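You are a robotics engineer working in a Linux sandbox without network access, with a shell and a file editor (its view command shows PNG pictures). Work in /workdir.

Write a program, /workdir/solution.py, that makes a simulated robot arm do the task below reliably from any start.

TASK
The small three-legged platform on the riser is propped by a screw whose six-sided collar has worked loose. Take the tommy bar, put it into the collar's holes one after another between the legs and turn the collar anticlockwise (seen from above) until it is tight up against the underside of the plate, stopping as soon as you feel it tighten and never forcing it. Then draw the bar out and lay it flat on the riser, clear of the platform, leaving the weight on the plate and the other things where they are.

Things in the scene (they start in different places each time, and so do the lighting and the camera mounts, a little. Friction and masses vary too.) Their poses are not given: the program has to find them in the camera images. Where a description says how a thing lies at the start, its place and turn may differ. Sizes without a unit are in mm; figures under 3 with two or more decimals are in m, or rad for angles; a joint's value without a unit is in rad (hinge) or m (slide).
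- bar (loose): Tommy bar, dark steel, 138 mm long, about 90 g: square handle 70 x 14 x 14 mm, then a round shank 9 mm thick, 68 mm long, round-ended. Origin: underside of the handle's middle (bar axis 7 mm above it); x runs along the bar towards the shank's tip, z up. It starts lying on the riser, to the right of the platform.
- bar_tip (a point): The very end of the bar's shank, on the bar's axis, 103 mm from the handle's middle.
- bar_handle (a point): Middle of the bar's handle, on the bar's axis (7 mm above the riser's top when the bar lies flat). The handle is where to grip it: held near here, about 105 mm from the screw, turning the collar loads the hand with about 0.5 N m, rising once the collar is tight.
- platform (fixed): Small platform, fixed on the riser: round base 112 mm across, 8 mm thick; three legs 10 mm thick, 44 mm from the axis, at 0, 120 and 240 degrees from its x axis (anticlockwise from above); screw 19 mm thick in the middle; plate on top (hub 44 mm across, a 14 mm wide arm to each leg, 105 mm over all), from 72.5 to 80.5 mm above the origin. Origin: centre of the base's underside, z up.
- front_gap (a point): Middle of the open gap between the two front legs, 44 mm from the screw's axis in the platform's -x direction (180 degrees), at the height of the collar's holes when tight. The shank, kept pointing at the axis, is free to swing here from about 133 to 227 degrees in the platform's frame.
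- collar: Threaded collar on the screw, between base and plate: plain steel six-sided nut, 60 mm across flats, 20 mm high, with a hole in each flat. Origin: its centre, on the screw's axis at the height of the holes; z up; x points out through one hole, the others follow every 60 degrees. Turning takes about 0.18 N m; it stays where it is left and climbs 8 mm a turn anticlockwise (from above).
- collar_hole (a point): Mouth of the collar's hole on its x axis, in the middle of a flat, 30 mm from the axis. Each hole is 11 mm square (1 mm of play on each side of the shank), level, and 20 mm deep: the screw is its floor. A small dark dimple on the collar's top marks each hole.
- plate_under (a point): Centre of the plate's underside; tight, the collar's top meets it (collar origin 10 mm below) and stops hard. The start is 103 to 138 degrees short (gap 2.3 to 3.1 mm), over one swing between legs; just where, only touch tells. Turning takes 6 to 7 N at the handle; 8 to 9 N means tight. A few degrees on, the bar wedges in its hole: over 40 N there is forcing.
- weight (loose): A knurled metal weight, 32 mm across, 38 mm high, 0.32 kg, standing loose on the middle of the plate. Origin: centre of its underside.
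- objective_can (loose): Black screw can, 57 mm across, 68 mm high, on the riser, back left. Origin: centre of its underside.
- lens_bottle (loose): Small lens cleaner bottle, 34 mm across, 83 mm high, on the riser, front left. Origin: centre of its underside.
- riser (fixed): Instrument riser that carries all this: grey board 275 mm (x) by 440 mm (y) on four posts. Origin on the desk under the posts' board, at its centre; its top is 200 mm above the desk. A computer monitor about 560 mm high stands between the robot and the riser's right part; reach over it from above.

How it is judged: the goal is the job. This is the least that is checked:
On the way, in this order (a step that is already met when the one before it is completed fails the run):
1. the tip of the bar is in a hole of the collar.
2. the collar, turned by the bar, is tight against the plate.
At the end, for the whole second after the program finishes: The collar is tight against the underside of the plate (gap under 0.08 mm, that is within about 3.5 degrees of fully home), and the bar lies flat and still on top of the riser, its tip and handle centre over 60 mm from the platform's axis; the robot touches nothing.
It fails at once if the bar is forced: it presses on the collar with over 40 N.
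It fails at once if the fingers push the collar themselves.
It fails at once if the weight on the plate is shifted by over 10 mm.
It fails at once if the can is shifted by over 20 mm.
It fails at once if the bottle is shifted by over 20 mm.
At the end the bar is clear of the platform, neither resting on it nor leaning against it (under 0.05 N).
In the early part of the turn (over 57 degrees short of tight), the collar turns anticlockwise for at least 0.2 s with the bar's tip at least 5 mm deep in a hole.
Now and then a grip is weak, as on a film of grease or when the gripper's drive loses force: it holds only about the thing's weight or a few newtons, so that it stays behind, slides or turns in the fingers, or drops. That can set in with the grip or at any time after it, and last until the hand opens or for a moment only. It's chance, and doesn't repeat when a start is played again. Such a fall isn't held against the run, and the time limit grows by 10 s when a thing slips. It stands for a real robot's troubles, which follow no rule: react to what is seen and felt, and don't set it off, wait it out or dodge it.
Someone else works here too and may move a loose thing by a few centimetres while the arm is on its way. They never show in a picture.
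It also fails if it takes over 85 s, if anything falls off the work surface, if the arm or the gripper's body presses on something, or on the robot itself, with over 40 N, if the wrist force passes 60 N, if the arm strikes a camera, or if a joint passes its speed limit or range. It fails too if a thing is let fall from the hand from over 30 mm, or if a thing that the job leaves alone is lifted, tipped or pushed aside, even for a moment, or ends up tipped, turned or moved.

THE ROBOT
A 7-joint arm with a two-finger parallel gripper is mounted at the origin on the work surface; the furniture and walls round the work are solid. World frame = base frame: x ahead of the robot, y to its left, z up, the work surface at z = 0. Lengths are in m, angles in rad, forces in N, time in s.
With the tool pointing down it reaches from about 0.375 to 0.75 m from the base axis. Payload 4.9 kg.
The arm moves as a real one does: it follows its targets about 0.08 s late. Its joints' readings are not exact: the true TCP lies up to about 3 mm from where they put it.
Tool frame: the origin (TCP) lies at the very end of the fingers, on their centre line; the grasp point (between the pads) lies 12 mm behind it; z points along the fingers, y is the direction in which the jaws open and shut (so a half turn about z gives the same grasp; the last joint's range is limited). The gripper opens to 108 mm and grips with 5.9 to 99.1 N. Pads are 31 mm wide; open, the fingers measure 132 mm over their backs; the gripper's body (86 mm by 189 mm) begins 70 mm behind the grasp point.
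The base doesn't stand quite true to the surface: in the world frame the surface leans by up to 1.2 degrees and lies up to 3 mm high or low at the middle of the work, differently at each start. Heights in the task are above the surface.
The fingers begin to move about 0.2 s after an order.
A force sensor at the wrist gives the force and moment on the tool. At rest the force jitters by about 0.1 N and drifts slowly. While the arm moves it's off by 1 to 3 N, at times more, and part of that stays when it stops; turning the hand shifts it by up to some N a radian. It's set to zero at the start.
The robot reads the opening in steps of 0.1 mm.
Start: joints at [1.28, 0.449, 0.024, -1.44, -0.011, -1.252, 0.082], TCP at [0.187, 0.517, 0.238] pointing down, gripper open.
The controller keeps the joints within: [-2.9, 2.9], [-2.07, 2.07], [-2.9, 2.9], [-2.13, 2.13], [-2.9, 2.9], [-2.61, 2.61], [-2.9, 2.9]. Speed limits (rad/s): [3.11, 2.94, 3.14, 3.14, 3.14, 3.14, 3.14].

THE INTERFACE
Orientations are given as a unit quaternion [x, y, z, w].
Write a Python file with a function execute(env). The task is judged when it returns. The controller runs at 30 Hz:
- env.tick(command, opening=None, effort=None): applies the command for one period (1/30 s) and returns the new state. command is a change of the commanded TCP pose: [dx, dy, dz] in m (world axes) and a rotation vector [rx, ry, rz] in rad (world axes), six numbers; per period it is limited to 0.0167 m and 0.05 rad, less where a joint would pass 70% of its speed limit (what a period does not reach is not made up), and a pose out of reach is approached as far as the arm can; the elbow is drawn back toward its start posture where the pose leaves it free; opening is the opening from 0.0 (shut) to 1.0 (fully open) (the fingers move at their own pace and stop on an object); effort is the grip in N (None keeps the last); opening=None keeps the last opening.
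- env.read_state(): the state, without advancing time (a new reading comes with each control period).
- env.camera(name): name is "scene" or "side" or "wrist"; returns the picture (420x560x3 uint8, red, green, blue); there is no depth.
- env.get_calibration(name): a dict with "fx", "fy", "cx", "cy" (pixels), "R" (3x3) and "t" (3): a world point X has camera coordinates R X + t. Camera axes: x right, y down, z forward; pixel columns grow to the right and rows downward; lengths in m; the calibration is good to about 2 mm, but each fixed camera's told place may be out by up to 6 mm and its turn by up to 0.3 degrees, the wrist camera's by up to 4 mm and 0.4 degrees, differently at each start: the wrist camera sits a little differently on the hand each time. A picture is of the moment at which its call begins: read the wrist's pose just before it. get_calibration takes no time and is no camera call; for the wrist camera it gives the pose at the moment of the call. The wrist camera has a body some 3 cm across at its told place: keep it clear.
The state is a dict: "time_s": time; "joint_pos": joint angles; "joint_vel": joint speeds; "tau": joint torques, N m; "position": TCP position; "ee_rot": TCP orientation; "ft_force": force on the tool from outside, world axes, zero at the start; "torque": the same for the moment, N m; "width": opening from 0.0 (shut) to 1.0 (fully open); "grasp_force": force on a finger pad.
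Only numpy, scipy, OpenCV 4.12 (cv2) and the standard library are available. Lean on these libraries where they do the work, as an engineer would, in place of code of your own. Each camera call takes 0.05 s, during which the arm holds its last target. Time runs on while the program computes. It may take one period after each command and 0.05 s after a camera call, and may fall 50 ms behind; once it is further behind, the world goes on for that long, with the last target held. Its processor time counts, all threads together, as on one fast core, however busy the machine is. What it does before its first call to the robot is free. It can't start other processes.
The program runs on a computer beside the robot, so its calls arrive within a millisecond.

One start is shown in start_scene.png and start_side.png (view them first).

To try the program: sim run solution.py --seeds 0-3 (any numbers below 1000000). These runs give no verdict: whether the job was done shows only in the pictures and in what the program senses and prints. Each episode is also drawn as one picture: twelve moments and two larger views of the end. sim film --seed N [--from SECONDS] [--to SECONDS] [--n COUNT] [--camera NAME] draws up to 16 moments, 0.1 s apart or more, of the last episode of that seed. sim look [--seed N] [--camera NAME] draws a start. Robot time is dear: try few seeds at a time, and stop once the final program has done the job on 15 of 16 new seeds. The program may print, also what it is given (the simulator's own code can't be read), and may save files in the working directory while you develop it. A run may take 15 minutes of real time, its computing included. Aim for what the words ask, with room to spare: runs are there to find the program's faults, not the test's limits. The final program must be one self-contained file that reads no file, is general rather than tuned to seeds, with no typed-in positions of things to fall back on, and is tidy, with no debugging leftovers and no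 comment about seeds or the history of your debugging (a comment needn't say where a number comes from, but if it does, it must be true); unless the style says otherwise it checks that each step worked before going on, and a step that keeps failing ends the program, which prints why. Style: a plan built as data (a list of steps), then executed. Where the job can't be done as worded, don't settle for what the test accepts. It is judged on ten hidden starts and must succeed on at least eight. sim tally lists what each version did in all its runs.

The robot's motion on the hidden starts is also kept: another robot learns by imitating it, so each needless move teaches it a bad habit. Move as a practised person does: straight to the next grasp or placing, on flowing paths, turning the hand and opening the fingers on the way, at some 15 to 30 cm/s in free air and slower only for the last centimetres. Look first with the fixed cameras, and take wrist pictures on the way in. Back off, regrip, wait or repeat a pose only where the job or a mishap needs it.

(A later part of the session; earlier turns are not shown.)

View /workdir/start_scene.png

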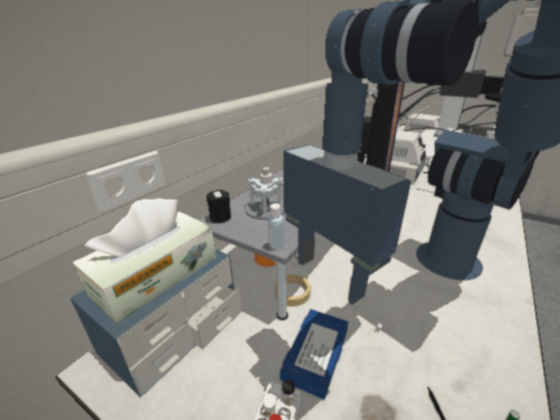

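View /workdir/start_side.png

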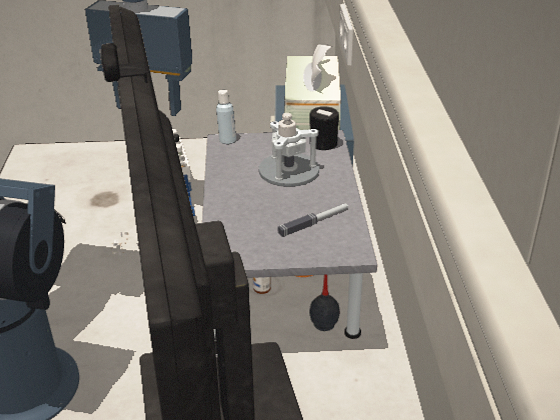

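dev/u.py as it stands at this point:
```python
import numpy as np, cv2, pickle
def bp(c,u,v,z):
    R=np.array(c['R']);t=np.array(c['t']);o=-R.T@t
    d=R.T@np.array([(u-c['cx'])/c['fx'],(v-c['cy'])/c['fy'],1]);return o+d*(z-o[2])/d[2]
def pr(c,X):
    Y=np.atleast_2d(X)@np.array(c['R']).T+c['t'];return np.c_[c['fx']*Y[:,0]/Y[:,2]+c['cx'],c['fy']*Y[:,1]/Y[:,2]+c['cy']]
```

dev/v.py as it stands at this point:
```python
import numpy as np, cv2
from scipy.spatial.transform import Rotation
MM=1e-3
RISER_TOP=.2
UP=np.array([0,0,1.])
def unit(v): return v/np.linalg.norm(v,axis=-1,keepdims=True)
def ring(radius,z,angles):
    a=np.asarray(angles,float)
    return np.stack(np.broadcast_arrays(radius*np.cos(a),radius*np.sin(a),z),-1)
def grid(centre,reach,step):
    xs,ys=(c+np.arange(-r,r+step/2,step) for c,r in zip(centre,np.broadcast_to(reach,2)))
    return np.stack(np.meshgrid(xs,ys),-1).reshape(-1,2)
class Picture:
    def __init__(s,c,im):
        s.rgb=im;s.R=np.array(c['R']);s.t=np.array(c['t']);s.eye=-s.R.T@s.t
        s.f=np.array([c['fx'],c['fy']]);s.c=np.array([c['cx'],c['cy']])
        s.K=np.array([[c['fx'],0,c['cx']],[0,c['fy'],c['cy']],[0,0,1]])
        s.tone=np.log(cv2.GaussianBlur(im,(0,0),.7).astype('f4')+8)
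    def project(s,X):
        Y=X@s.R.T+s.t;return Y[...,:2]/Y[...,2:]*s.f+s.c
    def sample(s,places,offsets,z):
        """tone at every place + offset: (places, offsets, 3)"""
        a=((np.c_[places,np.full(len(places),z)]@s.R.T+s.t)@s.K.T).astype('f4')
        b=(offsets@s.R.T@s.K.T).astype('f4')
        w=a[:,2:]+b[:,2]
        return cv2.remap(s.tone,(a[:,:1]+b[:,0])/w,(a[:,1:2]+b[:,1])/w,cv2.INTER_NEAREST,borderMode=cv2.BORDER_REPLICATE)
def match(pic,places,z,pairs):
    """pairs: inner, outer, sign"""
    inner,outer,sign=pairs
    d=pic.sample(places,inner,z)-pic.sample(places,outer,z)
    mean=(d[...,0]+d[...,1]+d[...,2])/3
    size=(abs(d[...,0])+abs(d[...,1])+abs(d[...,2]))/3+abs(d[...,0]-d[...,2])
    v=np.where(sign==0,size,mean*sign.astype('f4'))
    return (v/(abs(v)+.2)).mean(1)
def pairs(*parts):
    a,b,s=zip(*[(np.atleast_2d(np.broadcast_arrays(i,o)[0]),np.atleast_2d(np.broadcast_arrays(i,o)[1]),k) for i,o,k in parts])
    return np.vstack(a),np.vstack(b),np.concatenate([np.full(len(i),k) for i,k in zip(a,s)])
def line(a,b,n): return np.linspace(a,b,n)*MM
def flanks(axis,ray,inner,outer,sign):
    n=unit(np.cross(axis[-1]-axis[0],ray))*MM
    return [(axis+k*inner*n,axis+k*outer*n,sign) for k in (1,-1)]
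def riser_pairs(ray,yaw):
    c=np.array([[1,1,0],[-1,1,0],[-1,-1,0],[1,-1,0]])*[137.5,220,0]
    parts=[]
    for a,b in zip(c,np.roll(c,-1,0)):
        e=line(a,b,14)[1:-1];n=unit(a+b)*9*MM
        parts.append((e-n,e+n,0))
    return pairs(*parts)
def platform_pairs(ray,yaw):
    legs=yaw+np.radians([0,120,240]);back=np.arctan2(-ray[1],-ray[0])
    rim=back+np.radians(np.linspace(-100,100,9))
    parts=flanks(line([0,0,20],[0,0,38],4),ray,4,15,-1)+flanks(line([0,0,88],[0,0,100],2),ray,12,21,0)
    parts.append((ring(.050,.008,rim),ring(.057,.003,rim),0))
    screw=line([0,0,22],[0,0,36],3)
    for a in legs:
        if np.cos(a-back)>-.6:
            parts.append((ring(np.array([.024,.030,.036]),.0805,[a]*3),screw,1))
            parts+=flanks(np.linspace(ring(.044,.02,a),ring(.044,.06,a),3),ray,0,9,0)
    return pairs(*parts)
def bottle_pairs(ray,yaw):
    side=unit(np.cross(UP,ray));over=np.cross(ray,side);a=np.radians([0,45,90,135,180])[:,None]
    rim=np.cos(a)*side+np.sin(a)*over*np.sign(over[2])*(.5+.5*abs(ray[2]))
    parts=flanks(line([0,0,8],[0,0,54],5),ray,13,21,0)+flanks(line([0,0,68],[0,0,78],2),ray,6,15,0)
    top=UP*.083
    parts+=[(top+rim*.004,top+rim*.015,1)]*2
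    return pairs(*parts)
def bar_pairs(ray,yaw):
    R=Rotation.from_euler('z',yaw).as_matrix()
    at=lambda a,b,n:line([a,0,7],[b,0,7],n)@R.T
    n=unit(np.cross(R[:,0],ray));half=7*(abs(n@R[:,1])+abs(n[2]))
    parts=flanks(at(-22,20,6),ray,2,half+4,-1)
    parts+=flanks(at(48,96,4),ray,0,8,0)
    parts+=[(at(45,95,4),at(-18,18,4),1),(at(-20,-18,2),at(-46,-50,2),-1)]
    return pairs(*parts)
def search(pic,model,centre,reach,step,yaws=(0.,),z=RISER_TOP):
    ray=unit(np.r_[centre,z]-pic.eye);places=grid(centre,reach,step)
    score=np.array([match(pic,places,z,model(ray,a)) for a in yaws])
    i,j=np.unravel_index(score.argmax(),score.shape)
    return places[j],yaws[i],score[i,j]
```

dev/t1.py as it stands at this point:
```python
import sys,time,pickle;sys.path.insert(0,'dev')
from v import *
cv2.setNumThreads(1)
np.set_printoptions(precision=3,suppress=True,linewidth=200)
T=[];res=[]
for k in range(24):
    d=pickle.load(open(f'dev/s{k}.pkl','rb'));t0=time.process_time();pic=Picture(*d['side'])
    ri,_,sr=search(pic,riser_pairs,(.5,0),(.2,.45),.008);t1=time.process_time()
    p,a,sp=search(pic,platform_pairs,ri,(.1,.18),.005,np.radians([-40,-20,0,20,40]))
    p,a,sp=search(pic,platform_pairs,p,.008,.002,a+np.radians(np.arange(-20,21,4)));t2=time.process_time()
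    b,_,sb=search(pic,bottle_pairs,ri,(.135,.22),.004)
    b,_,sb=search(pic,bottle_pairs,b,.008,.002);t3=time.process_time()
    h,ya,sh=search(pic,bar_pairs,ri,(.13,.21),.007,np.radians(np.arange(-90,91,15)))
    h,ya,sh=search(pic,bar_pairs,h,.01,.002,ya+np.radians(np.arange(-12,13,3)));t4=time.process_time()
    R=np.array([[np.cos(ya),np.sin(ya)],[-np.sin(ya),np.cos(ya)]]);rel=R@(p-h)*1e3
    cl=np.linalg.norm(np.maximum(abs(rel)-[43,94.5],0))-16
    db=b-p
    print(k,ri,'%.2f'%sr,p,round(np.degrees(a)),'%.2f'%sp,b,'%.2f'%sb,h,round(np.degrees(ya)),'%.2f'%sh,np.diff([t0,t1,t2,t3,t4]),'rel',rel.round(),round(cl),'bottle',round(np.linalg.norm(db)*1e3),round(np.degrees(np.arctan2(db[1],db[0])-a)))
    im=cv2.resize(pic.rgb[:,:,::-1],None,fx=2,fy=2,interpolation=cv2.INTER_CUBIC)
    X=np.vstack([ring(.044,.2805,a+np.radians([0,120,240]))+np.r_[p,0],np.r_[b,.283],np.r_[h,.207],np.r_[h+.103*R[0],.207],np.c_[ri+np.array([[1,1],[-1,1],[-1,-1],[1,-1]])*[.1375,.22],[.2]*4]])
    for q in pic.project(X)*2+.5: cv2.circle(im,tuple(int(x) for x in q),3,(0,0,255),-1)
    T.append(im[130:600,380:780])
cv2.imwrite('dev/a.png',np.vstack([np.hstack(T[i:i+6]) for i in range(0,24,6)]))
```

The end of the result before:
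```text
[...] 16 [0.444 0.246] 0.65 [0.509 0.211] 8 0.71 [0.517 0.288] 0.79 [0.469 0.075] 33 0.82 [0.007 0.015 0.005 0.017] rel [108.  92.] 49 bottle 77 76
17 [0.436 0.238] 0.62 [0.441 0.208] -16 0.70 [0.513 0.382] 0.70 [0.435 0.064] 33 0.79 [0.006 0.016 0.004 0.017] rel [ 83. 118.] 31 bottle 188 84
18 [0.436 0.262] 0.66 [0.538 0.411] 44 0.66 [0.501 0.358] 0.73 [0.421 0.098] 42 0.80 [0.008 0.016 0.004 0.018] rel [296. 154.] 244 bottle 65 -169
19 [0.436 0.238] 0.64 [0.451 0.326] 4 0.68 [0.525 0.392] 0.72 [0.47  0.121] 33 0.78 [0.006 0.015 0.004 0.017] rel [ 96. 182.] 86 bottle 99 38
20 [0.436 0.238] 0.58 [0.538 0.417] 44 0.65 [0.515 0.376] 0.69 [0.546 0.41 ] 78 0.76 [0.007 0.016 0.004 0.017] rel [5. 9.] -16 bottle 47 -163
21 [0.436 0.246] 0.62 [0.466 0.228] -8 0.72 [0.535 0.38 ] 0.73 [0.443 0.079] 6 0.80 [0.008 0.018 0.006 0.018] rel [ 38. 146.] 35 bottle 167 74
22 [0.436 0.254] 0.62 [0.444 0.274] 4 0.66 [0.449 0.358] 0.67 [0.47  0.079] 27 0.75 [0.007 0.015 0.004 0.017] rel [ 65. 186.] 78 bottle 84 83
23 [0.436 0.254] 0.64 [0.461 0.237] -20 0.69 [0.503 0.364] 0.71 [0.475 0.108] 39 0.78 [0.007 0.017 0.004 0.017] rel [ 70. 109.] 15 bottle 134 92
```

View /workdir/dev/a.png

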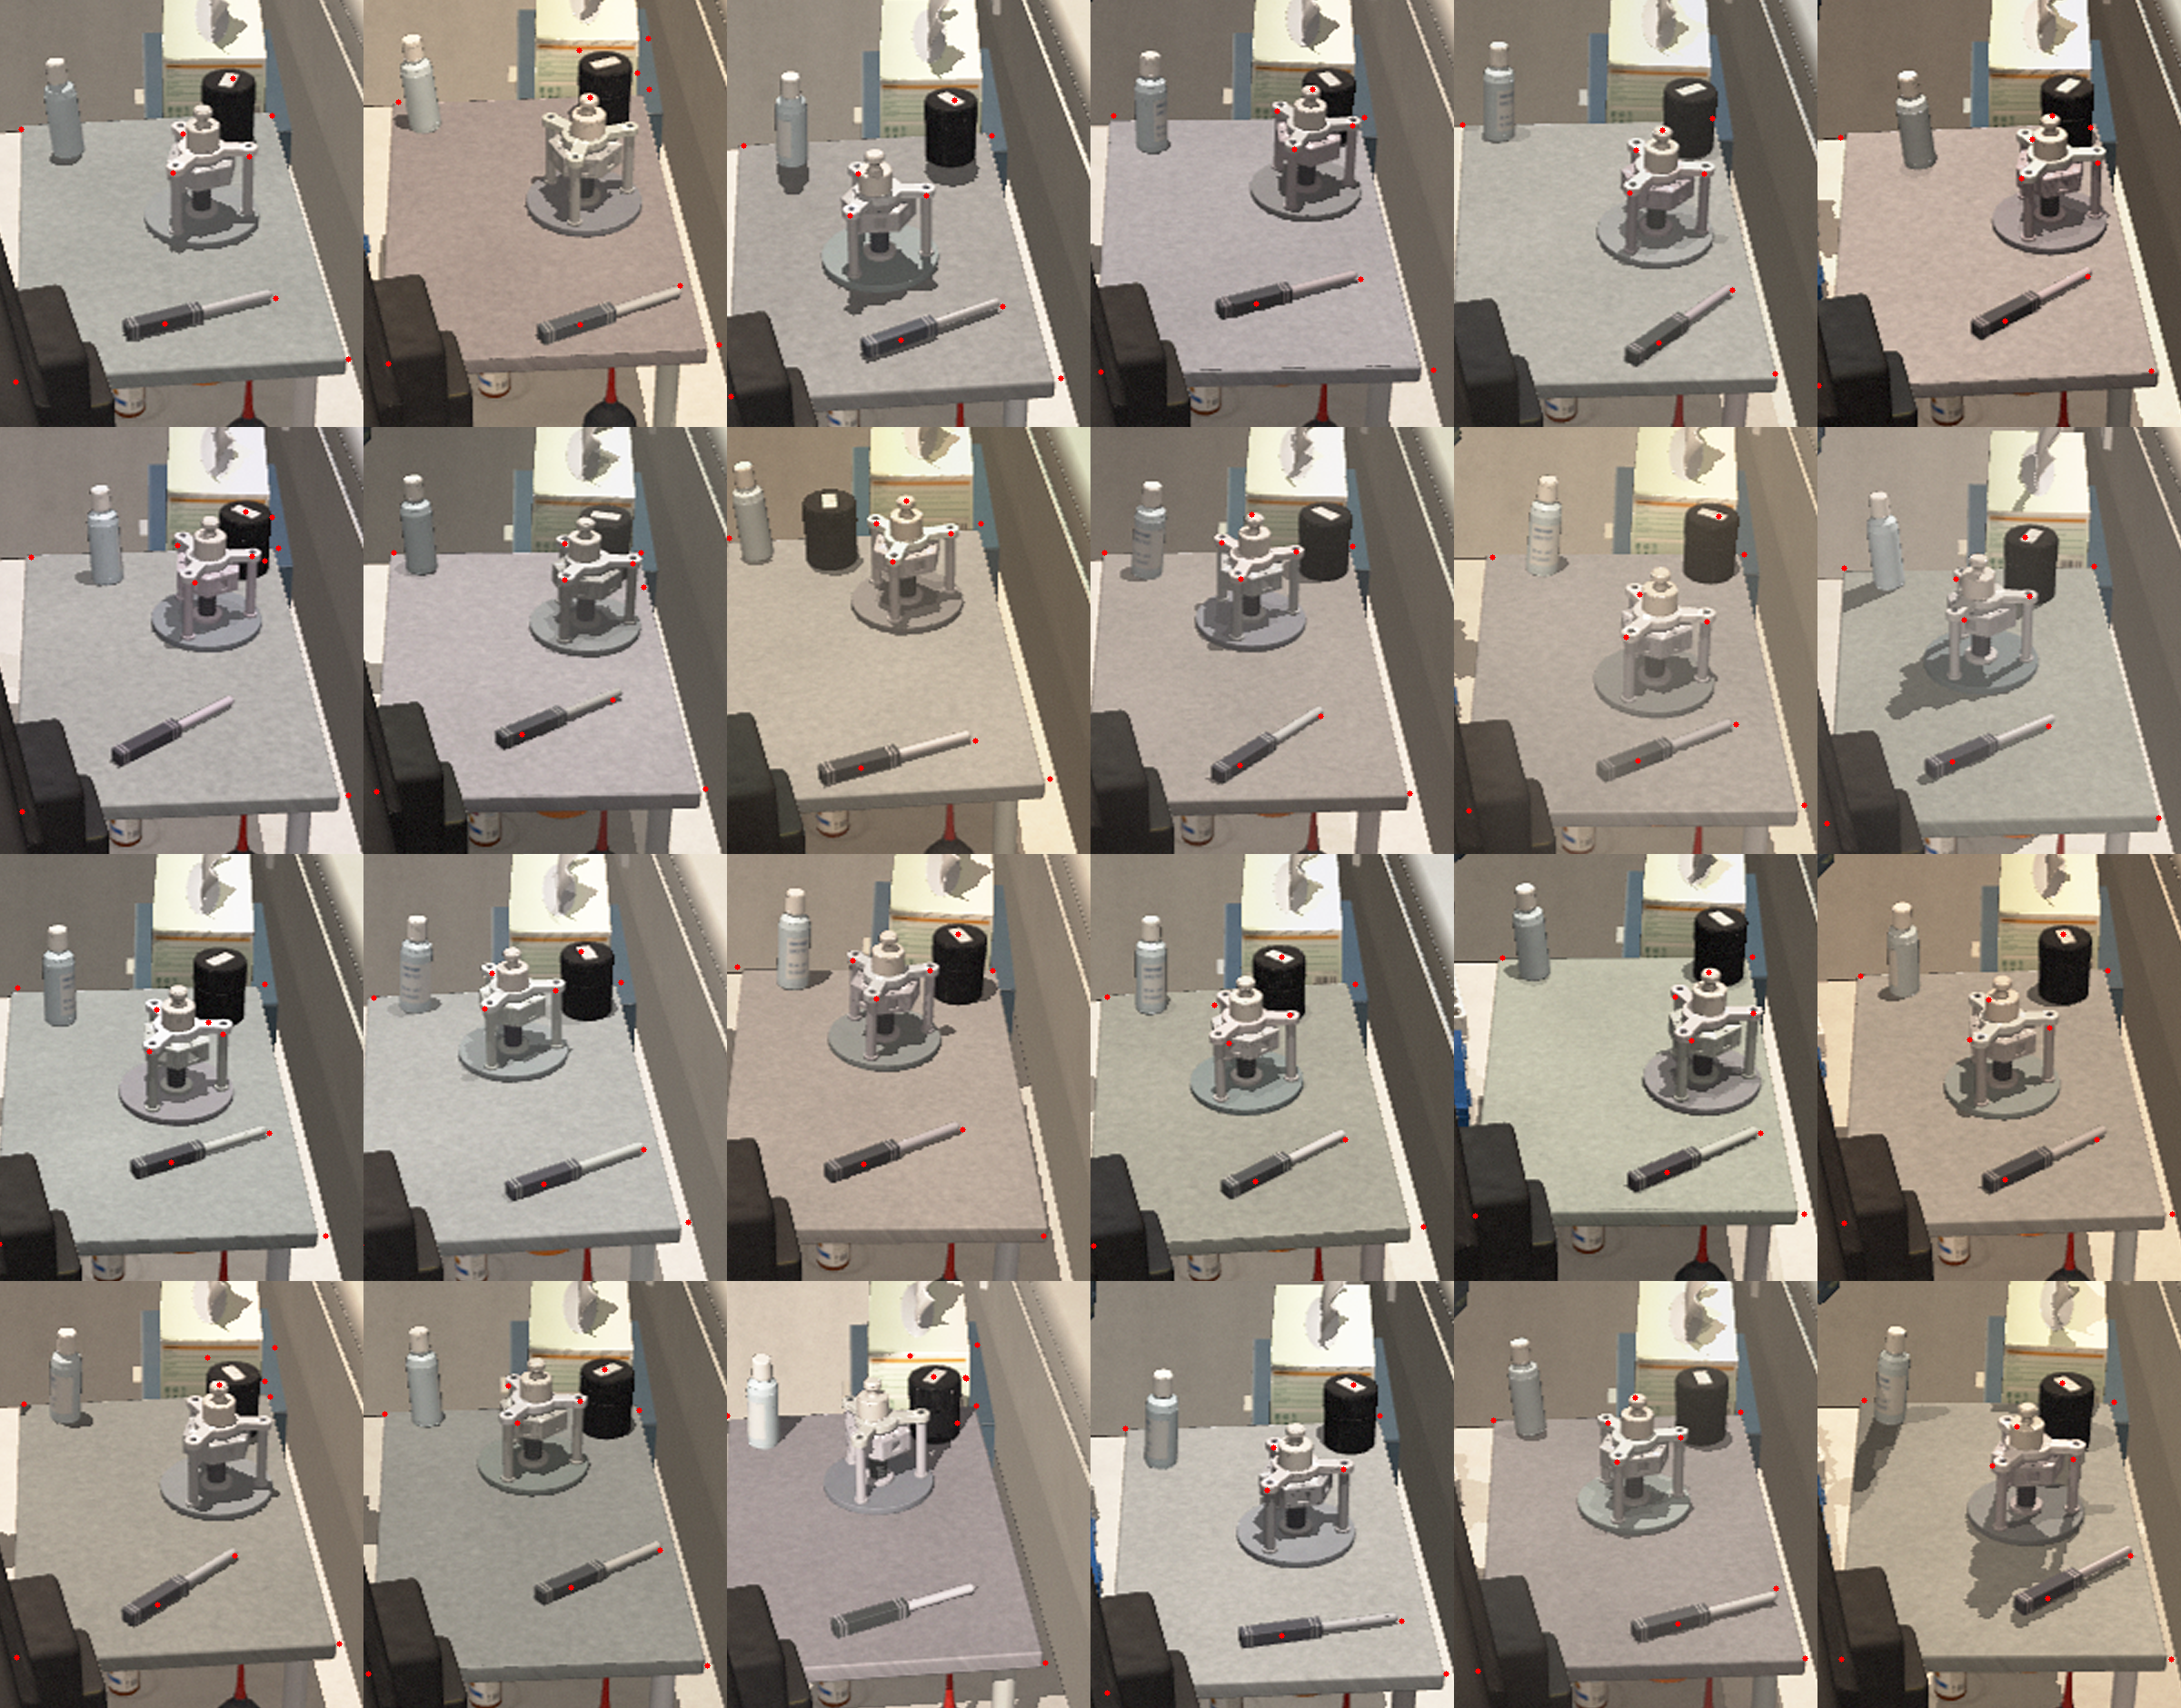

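```bash
cd /workdir; python3 -c "
import sys;sys.path.insert(0,'dev')
from u import *
from scipy.spatial.transform import Rotation as Ro
log,pics=pickle.load(open('dev/e1.pkl','rb'))
sd=[p for p in pics if p[0]=='side'];sc=[p for p in pics if p[0]=='scene']
out=[]
for p,(x0,y0) in ((sd[-1],(130,10)),(sd[3],(170,50)),(sc[-1],(230,50))):
    im=cv2.resize((255*(p[3][y0:y0+200,x0:x0+150,::-1]/255.)**.6).astype('u1'),None,fx=5,fy=5,interpolation=cv2.INTER_CUBIC)
    R=Ro.from_quat(p[1]['ee_rot']).as_matrix()
    for hx,col in ((.043,(0,0,255)),(.025,(0,255,0))):
      for z in (-.082,-.19):
        P=np.array([[hx,.0945,z],[-hx,.0945,z],[-hx,-.0945,z],[hx,-.0945,z]])@R.T+p[1]['position']
        uv=(pr(p[2],P)-[x0,y0])*5+2
        cv2.polylines(im,[uv.astype('i4')],True,col,1)
    cv2.circle(im,tuple(int(a) for a in (pr(p[2],p[1]['position'])[0]-[x0,y0])*5+2),3,(0,255,255),-1)
    out.append(im)
cv2.imwrite('dev/a.png',np.hstack(out))
"
```

View /workdir/dev/a.png

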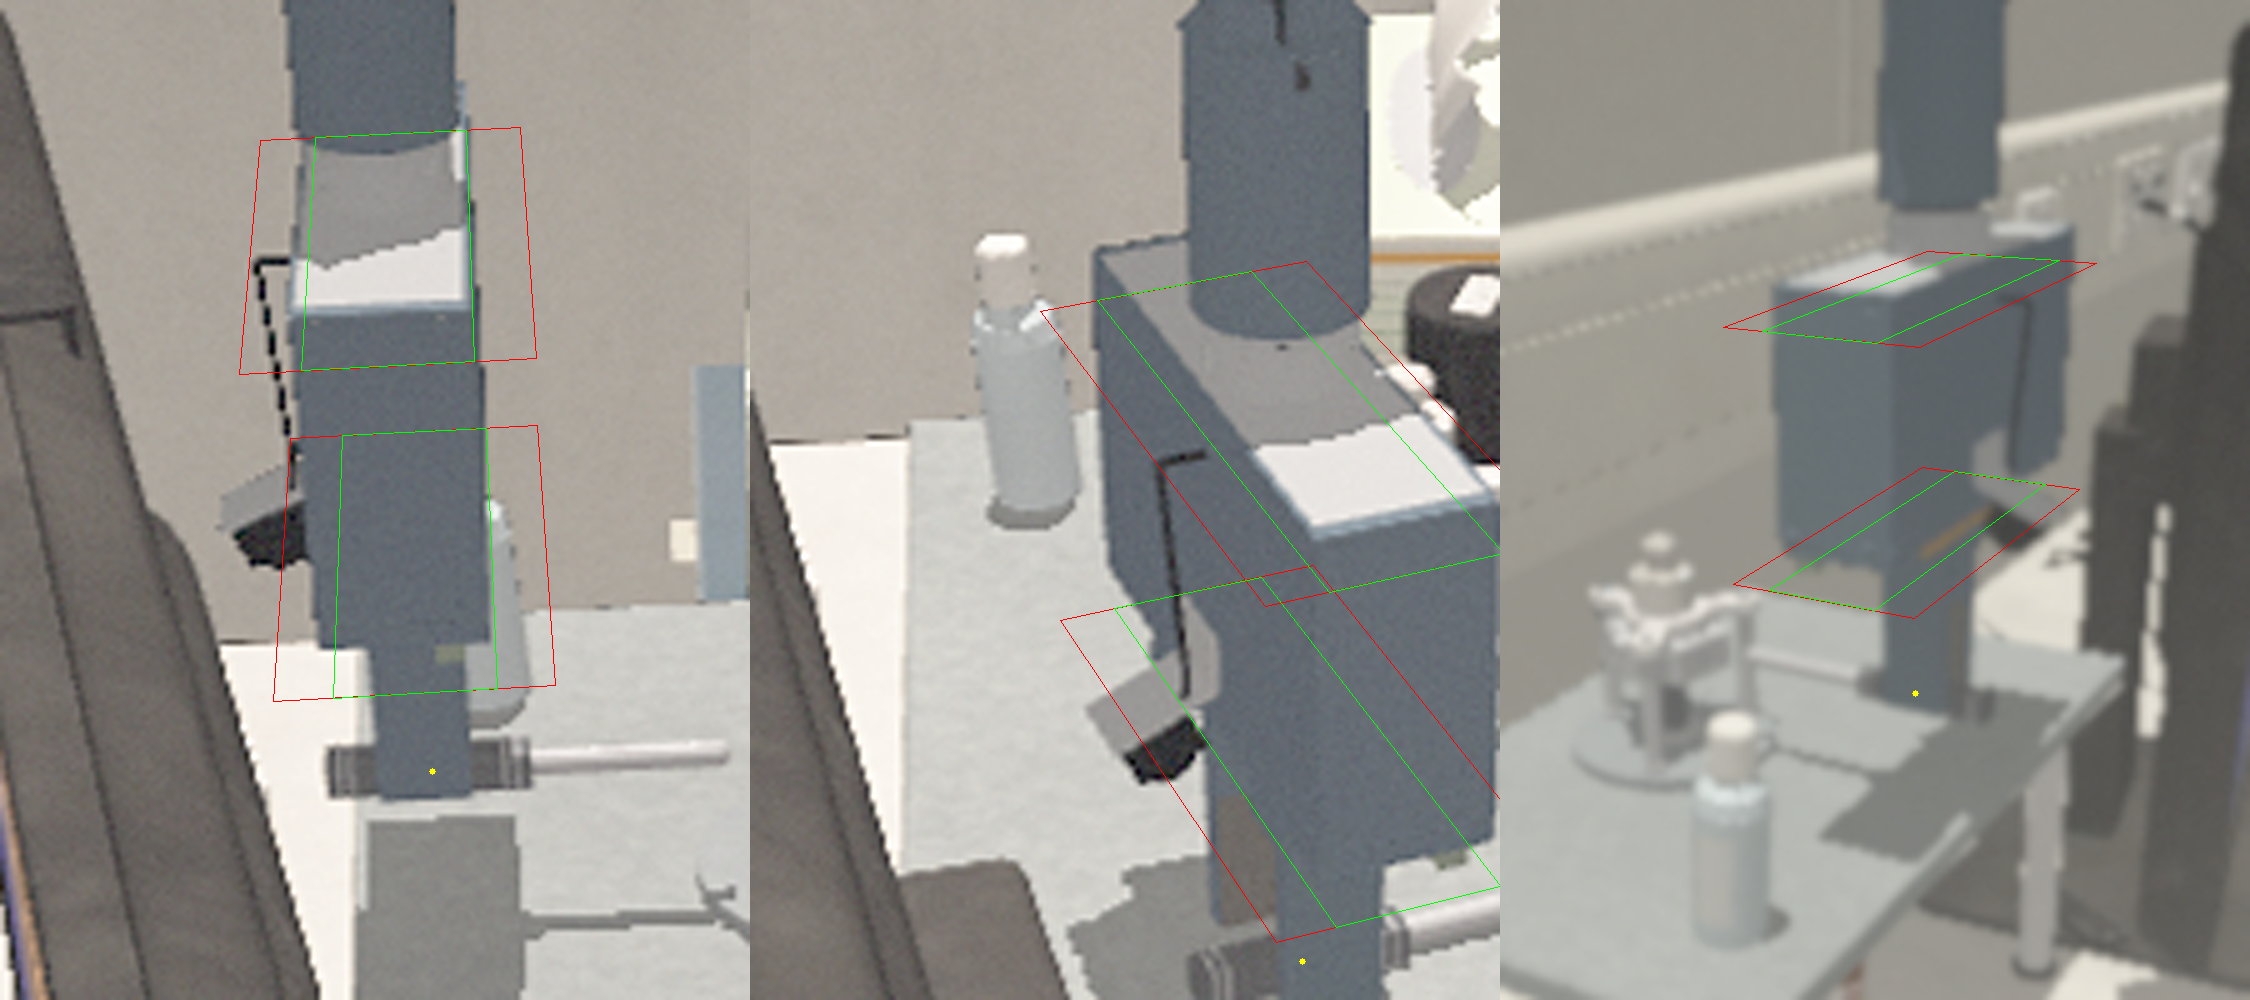

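```bash
cd /workdir; python3 - <<'E'
s=open('dev/v.py').read()
s=s[:s.index('def match(')]+'''
def brighter(d): return (d[...,0]+d[...,1]+d[...,2])/3
def darker(d): return -brighter(d)
def bluer(d): return 2*(d[...,2]-d[...,0])
def unlike(d): return abs(brighter(d))+abs(d[...,2]-d[...,0])
def alike(d): return .3-unlike(d)
def match(pic,places,z,cues):
    scores=[]
    for test,inner,outer in cues:
        v=test(pic.sample(places,inner,z)-pic.sample(places,outer,z))
        scores.append((v/(abs(v)+.2)).mean(1))
    return (np.mean(scores,0)+np.min(scores,0))/2
def line(a,b,n): return np.linspace(a,b,n)*MM
def flanks(test,axis,ray,inner,outer):
    n=unit(np.cross(axis[-1]-axis[0],ray))*MM
    return test,np.vstack([axis+inner*n,axis-inner*n]),np.vstack([axis+outer*n,axis-outer*n])
def riser_cues(ray,yaw):
    c=np.array([[1,1,0],[-1,1,0],[-1,-1,0],[1,-1,0]])*[137.5,220,0]
    cues=[]
    for a,b in zip(c,np.roll(c,-1,0)):
        e=line(a,b,12)[1:-1];n=unit(a+b)*6*MM
        cues.append((unlike,e-n,e+n))
    return cues
def platform_cues(ray,yaw):
    near=np.arctan2(-ray[1],-ray[0])
    legs=[a for a in yaw+np.radians([0,120,240]) if np.cos(a-near)>-.6]
    rim=near+np.radians(np.linspace(-100,100,9))
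    arms=np.vstack([ring(np.array([.026,.034]),.0805,[a]*2) for a in legs])
    posts=[flanks(unlike,np.linspace(ring(.044,.02,a),ring(.044,.06,a),3),ray,0,9) for a in legs]
    return [flanks(darker,line([0,0,20],[0,0,38],4),ray,4,15),
        flanks(unlike,line([0,0,88],[0,0,100],2),ray,12,21),
        (unlike,ring(.056,.004,rim),ring(.066,0,rim)),
        (alike,ring(.085,0,rim[1:]),ring(.085,0,rim[:-1])),
        (brighter,arms,arms*[1,1,.5]),
        (brighter,arms,np.tile([0,0,.028],(len(arms),1))),
        (unlike,np.vstack([p[1] for p in posts]),np.vstack([p[2] for p in posts]))]
def bottle_cues(ray,yaw):
    side=unit(np.cross(UP,ray));over=np.cross(ray,side);a=np.radians([0,45,90,135,180])[:,None]
    rim=np.cos(a)*side+np.sin(a)*over*np.sign(over[2])*(.5+.5*abs(ray[2]))
    top=UP*.083
    return [flanks(unlike,line([0,0,8],[0,0,54],5),ray,13,21),flanks(bluer,line([0,0,46],[0,0,60],3),ray,12,22),
       flanks(unlike,line([0,0,68],[0,0,78],2),ray,6,15),(brighter,top+rim*.004,top+rim*.015)]
def bar_cues(ray,yaw):
    R=Rotation.from_euler('z',yaw).as_matrix()
    at=lambda a,b,n,y=0:line([a,y,7],[b,y,7],n)@R.T
    n=unit(np.cross(R[:,0],ray));half=7*(abs(n@R[:,1])+abs(n[2]))
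    return [flanks(darker,at(-22,20,6),ray,2,half+4),flanks(unlike,at(48,96,4),ray,0,7),
      (brighter,at(45,95,4),at(-18,18,4)),(darker,at(-20,-18,2),at(-46,-50,2)),
      (alike,at(-20,100,6,30),at(-20,100,6,-30))]
'''+s[s.index('def search('):]
open('dev/v.py','w').write(s)
t=open('dev/t1.py').read().replace('_pairs','_cues').replace("(.2,.45),.008","(.2,.45),.006")
t=t.replace("'bottle',round(np.linalg.norm(db)*1e3),","'bottle',round(np.linalg.norm(db)*1e3),")
open('dev/t1.py','w').write(t)
E
OMP_NUM_THREADS=1 python3 dev/t1.py
```

View /workdir/dev/a.png

```text
0 [0.438 0.252] 0.58 [0.475 0.259] -12 0.62 [0.343 0.456] 0.50 [0.427 0.084] 15 0.67 [0.011 0.026 0.005 0.03 ] rel [ 92. 157.] 63 bottle 237 136
1 [0.444 0.24 ] 0.45 [0.499 0.243] 12 0.51 [0.537 0.376] 0.48 [0.463 0.051] 24 0.64 [0.01  0.026 0.005 0.031] rel [111. 161.] 79 bottle 138 62
2 [0.444 0.252] 0.47 [0.441 0.221] 16 0.57 [0.519 0.406] 0.51 [0.45  0.087] 27 0.67 [0.009 0.025 0.005 0.03 ] rel [ 53. 123.] 15 bottle 201 51
3 [0.438 0.234] 0.60 [0.5   0.298] 8 0.56 [0.345 0.434] 0.57 [0.439 0.103] 21 0.67 [0.008 0.026 0.005 0.031] rel [127. 160.] 91 bottle 206 131
4 [0.432 0.252] 0.59 [0.492 0.242] -4 0.57 [0.339 0.432] 0.54 [0.479 0.072] 45 0.66 [0.009 0.025 0.005 0.03 ] rel [129. 111.] 72 bottle 244 133
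5 [0.432 0.252] 0.43 [0.497 0.264] 12 0.54 [0.565 0.374] 0.54 [0.455 0.104] 39 0.69 [0.008 0.026 0.005 0.03 ] rel [133.  98.] 74 bottle 129 46
6 [0.444 0.258] 0.53 [0.494 0.318] 8 0.63 [0.571 0.364] 0.60 [0.422 0.104] 36 0.67 [0.008 0.026 0.005 0.031] rel [184. 131.] 130 bottle 90 23
7 [0.432 0.252] 0.57 [0.496 0.309] -8 0.52 [0.557 0.368] 0.50 [0.423 0.105] 33 0.67 [0.008 0.026 0.005 0.031] rel [172. 131.] 118 bottle 85 52
8 [0.444 0.24 ] 0.48 [0.489 0.308] 16 0.59 [0.337 0.398] 0.55 [0.428 0.053] 21 0.66 [0.009 0.026 0.005 0.03 ] rel [148. 216.] 145 bottle 177 133
9 [0.438 0.246] 0.55 [0.451 0.314] 16 0.63 [0.353 0.47 ] 0.51 [0.439 0.082] 48 0.66 [0.008 0.025 0.005 0.031] rel [180. 146.] 131 bottle 184 106
10 [0.438 0.39 ] 0.36 [0.522 0.409] -8 0.44 [0.367 0.498] 0.48 [0.378 0.458] 90 0.46 [0.01  0.026 0.005 0.03 ] rel [ -49. -144.] 34 bottle 179 158
11 [0.438 0.252] 0.42 [0.437 0.272] 12 0.44 [0.345 0.414] 0.45 [0.399 0.107] 36 0.64 [0.01  0.027 0.005 0.031] rel [128. 111.] 70 bottle 169 111
12 [0.426 0.252] 0.55 [0.459 0.259] -4 0.64 [0.347 0.388] 0.57 [0.444 0.134] 24 0.68 [0.008 0.026 0.005 0.032] rel [ 65. 108.] 9 bottle 171 135
13 [0.432 0.252] 0.52 [0.454 0.333] 4 0.63 [0.563 0.34 ] 0.48 [0.453 0.091] 21 0.66 [0.01  0.026 0.005 0.031] rel [ 88. 226.] 122 bottle 109 0
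14 [0.438 0.24 ] 0.46 [0.445 0.309] 16 0.61 [0.351 0.402] 0.57 [0.42  0.106] 30 0.67 [0.009 0.025 0.005 0.031] rel [123. 163.] 90 bottle 132 119
15 [0.438 0.24 ] 0.55 [0.45  0.258] -12 0.60 [0.499 0.362] 0.55 [0.449 0.091] 42 0.68 [0.009 0.026 0.005 0.031] rel [112. 123.] 59 bottle 115 77
16 [0.438 0.246] 0.52 [0.507 0.222] 4 0.52 [0.565 0.354] 0.63 [0.455 0.067] 30 0.68 [0.009 0.026 0.005 0.03 ] rel [123. 108.] 65 bottle 144 62
17 [0.426 0.24 ] 0.50 [0.439 0.222] 4 0.61 [0.347 0.456] 0.51 [0.448 0.071] 36 0.67 [0.009 0.026 0.005 0.03 ] rel [ 81. 127.] 35 bottle 251 107
18 [0.432 0.264] 0.54 [0.491 0.289] 0 0.59 [0.345 0.418] 0.50 [0.421 0.099] 48 0.67 [0.008 0.026 0.005 0.031] rel [188.  75.] 129 bottle 195 139
19 [0.438 0.246] 0.54 [0.448 0.336] -8 0.55 [0.341 0.416] 0.53 [0.472 0.124] 39 0.66 [0.008 0.026 0.005 0.031] rel [115. 180.] 96 bottle 134 151
20 [0.438 0.234] 0.48 [0.443 0.317] 16 0.47 [0.339 0.372] 0.53 [0.433 0.081] 24 0.65 [0.01  0.025 0.005 0.031] rel [105. 212.] 116 bottle 118 136
21 [0.432 0.24 ] 0.51 [0.462 0.239] 0 0.52 [0.343 0.428] 0.51 [0.444 0.077] 9 0.67 [0.009 0.026 0.005 0.031] rel [ 43. 157.] 47 bottle 223 122
22 [0.438 0.252] 0.50 [0.443 0.285] 8 0.60 [0.337 0.428] 0.52 [0.465 0.08 ] 24 0.66 [0.01  0.026 0.005 0.03 ] rel [ 63. 196.] 88 bottle 178 119
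23 [0.438 0.258] 0.52 [0.463 0.24 ] 16 0.49 [0.499 0.366] 0.52 [0.469 0.277] 63 0.56 [0.009 0.026 0.005 0.03 ] rel [-36. -11.] -16 bottle 131 58
```

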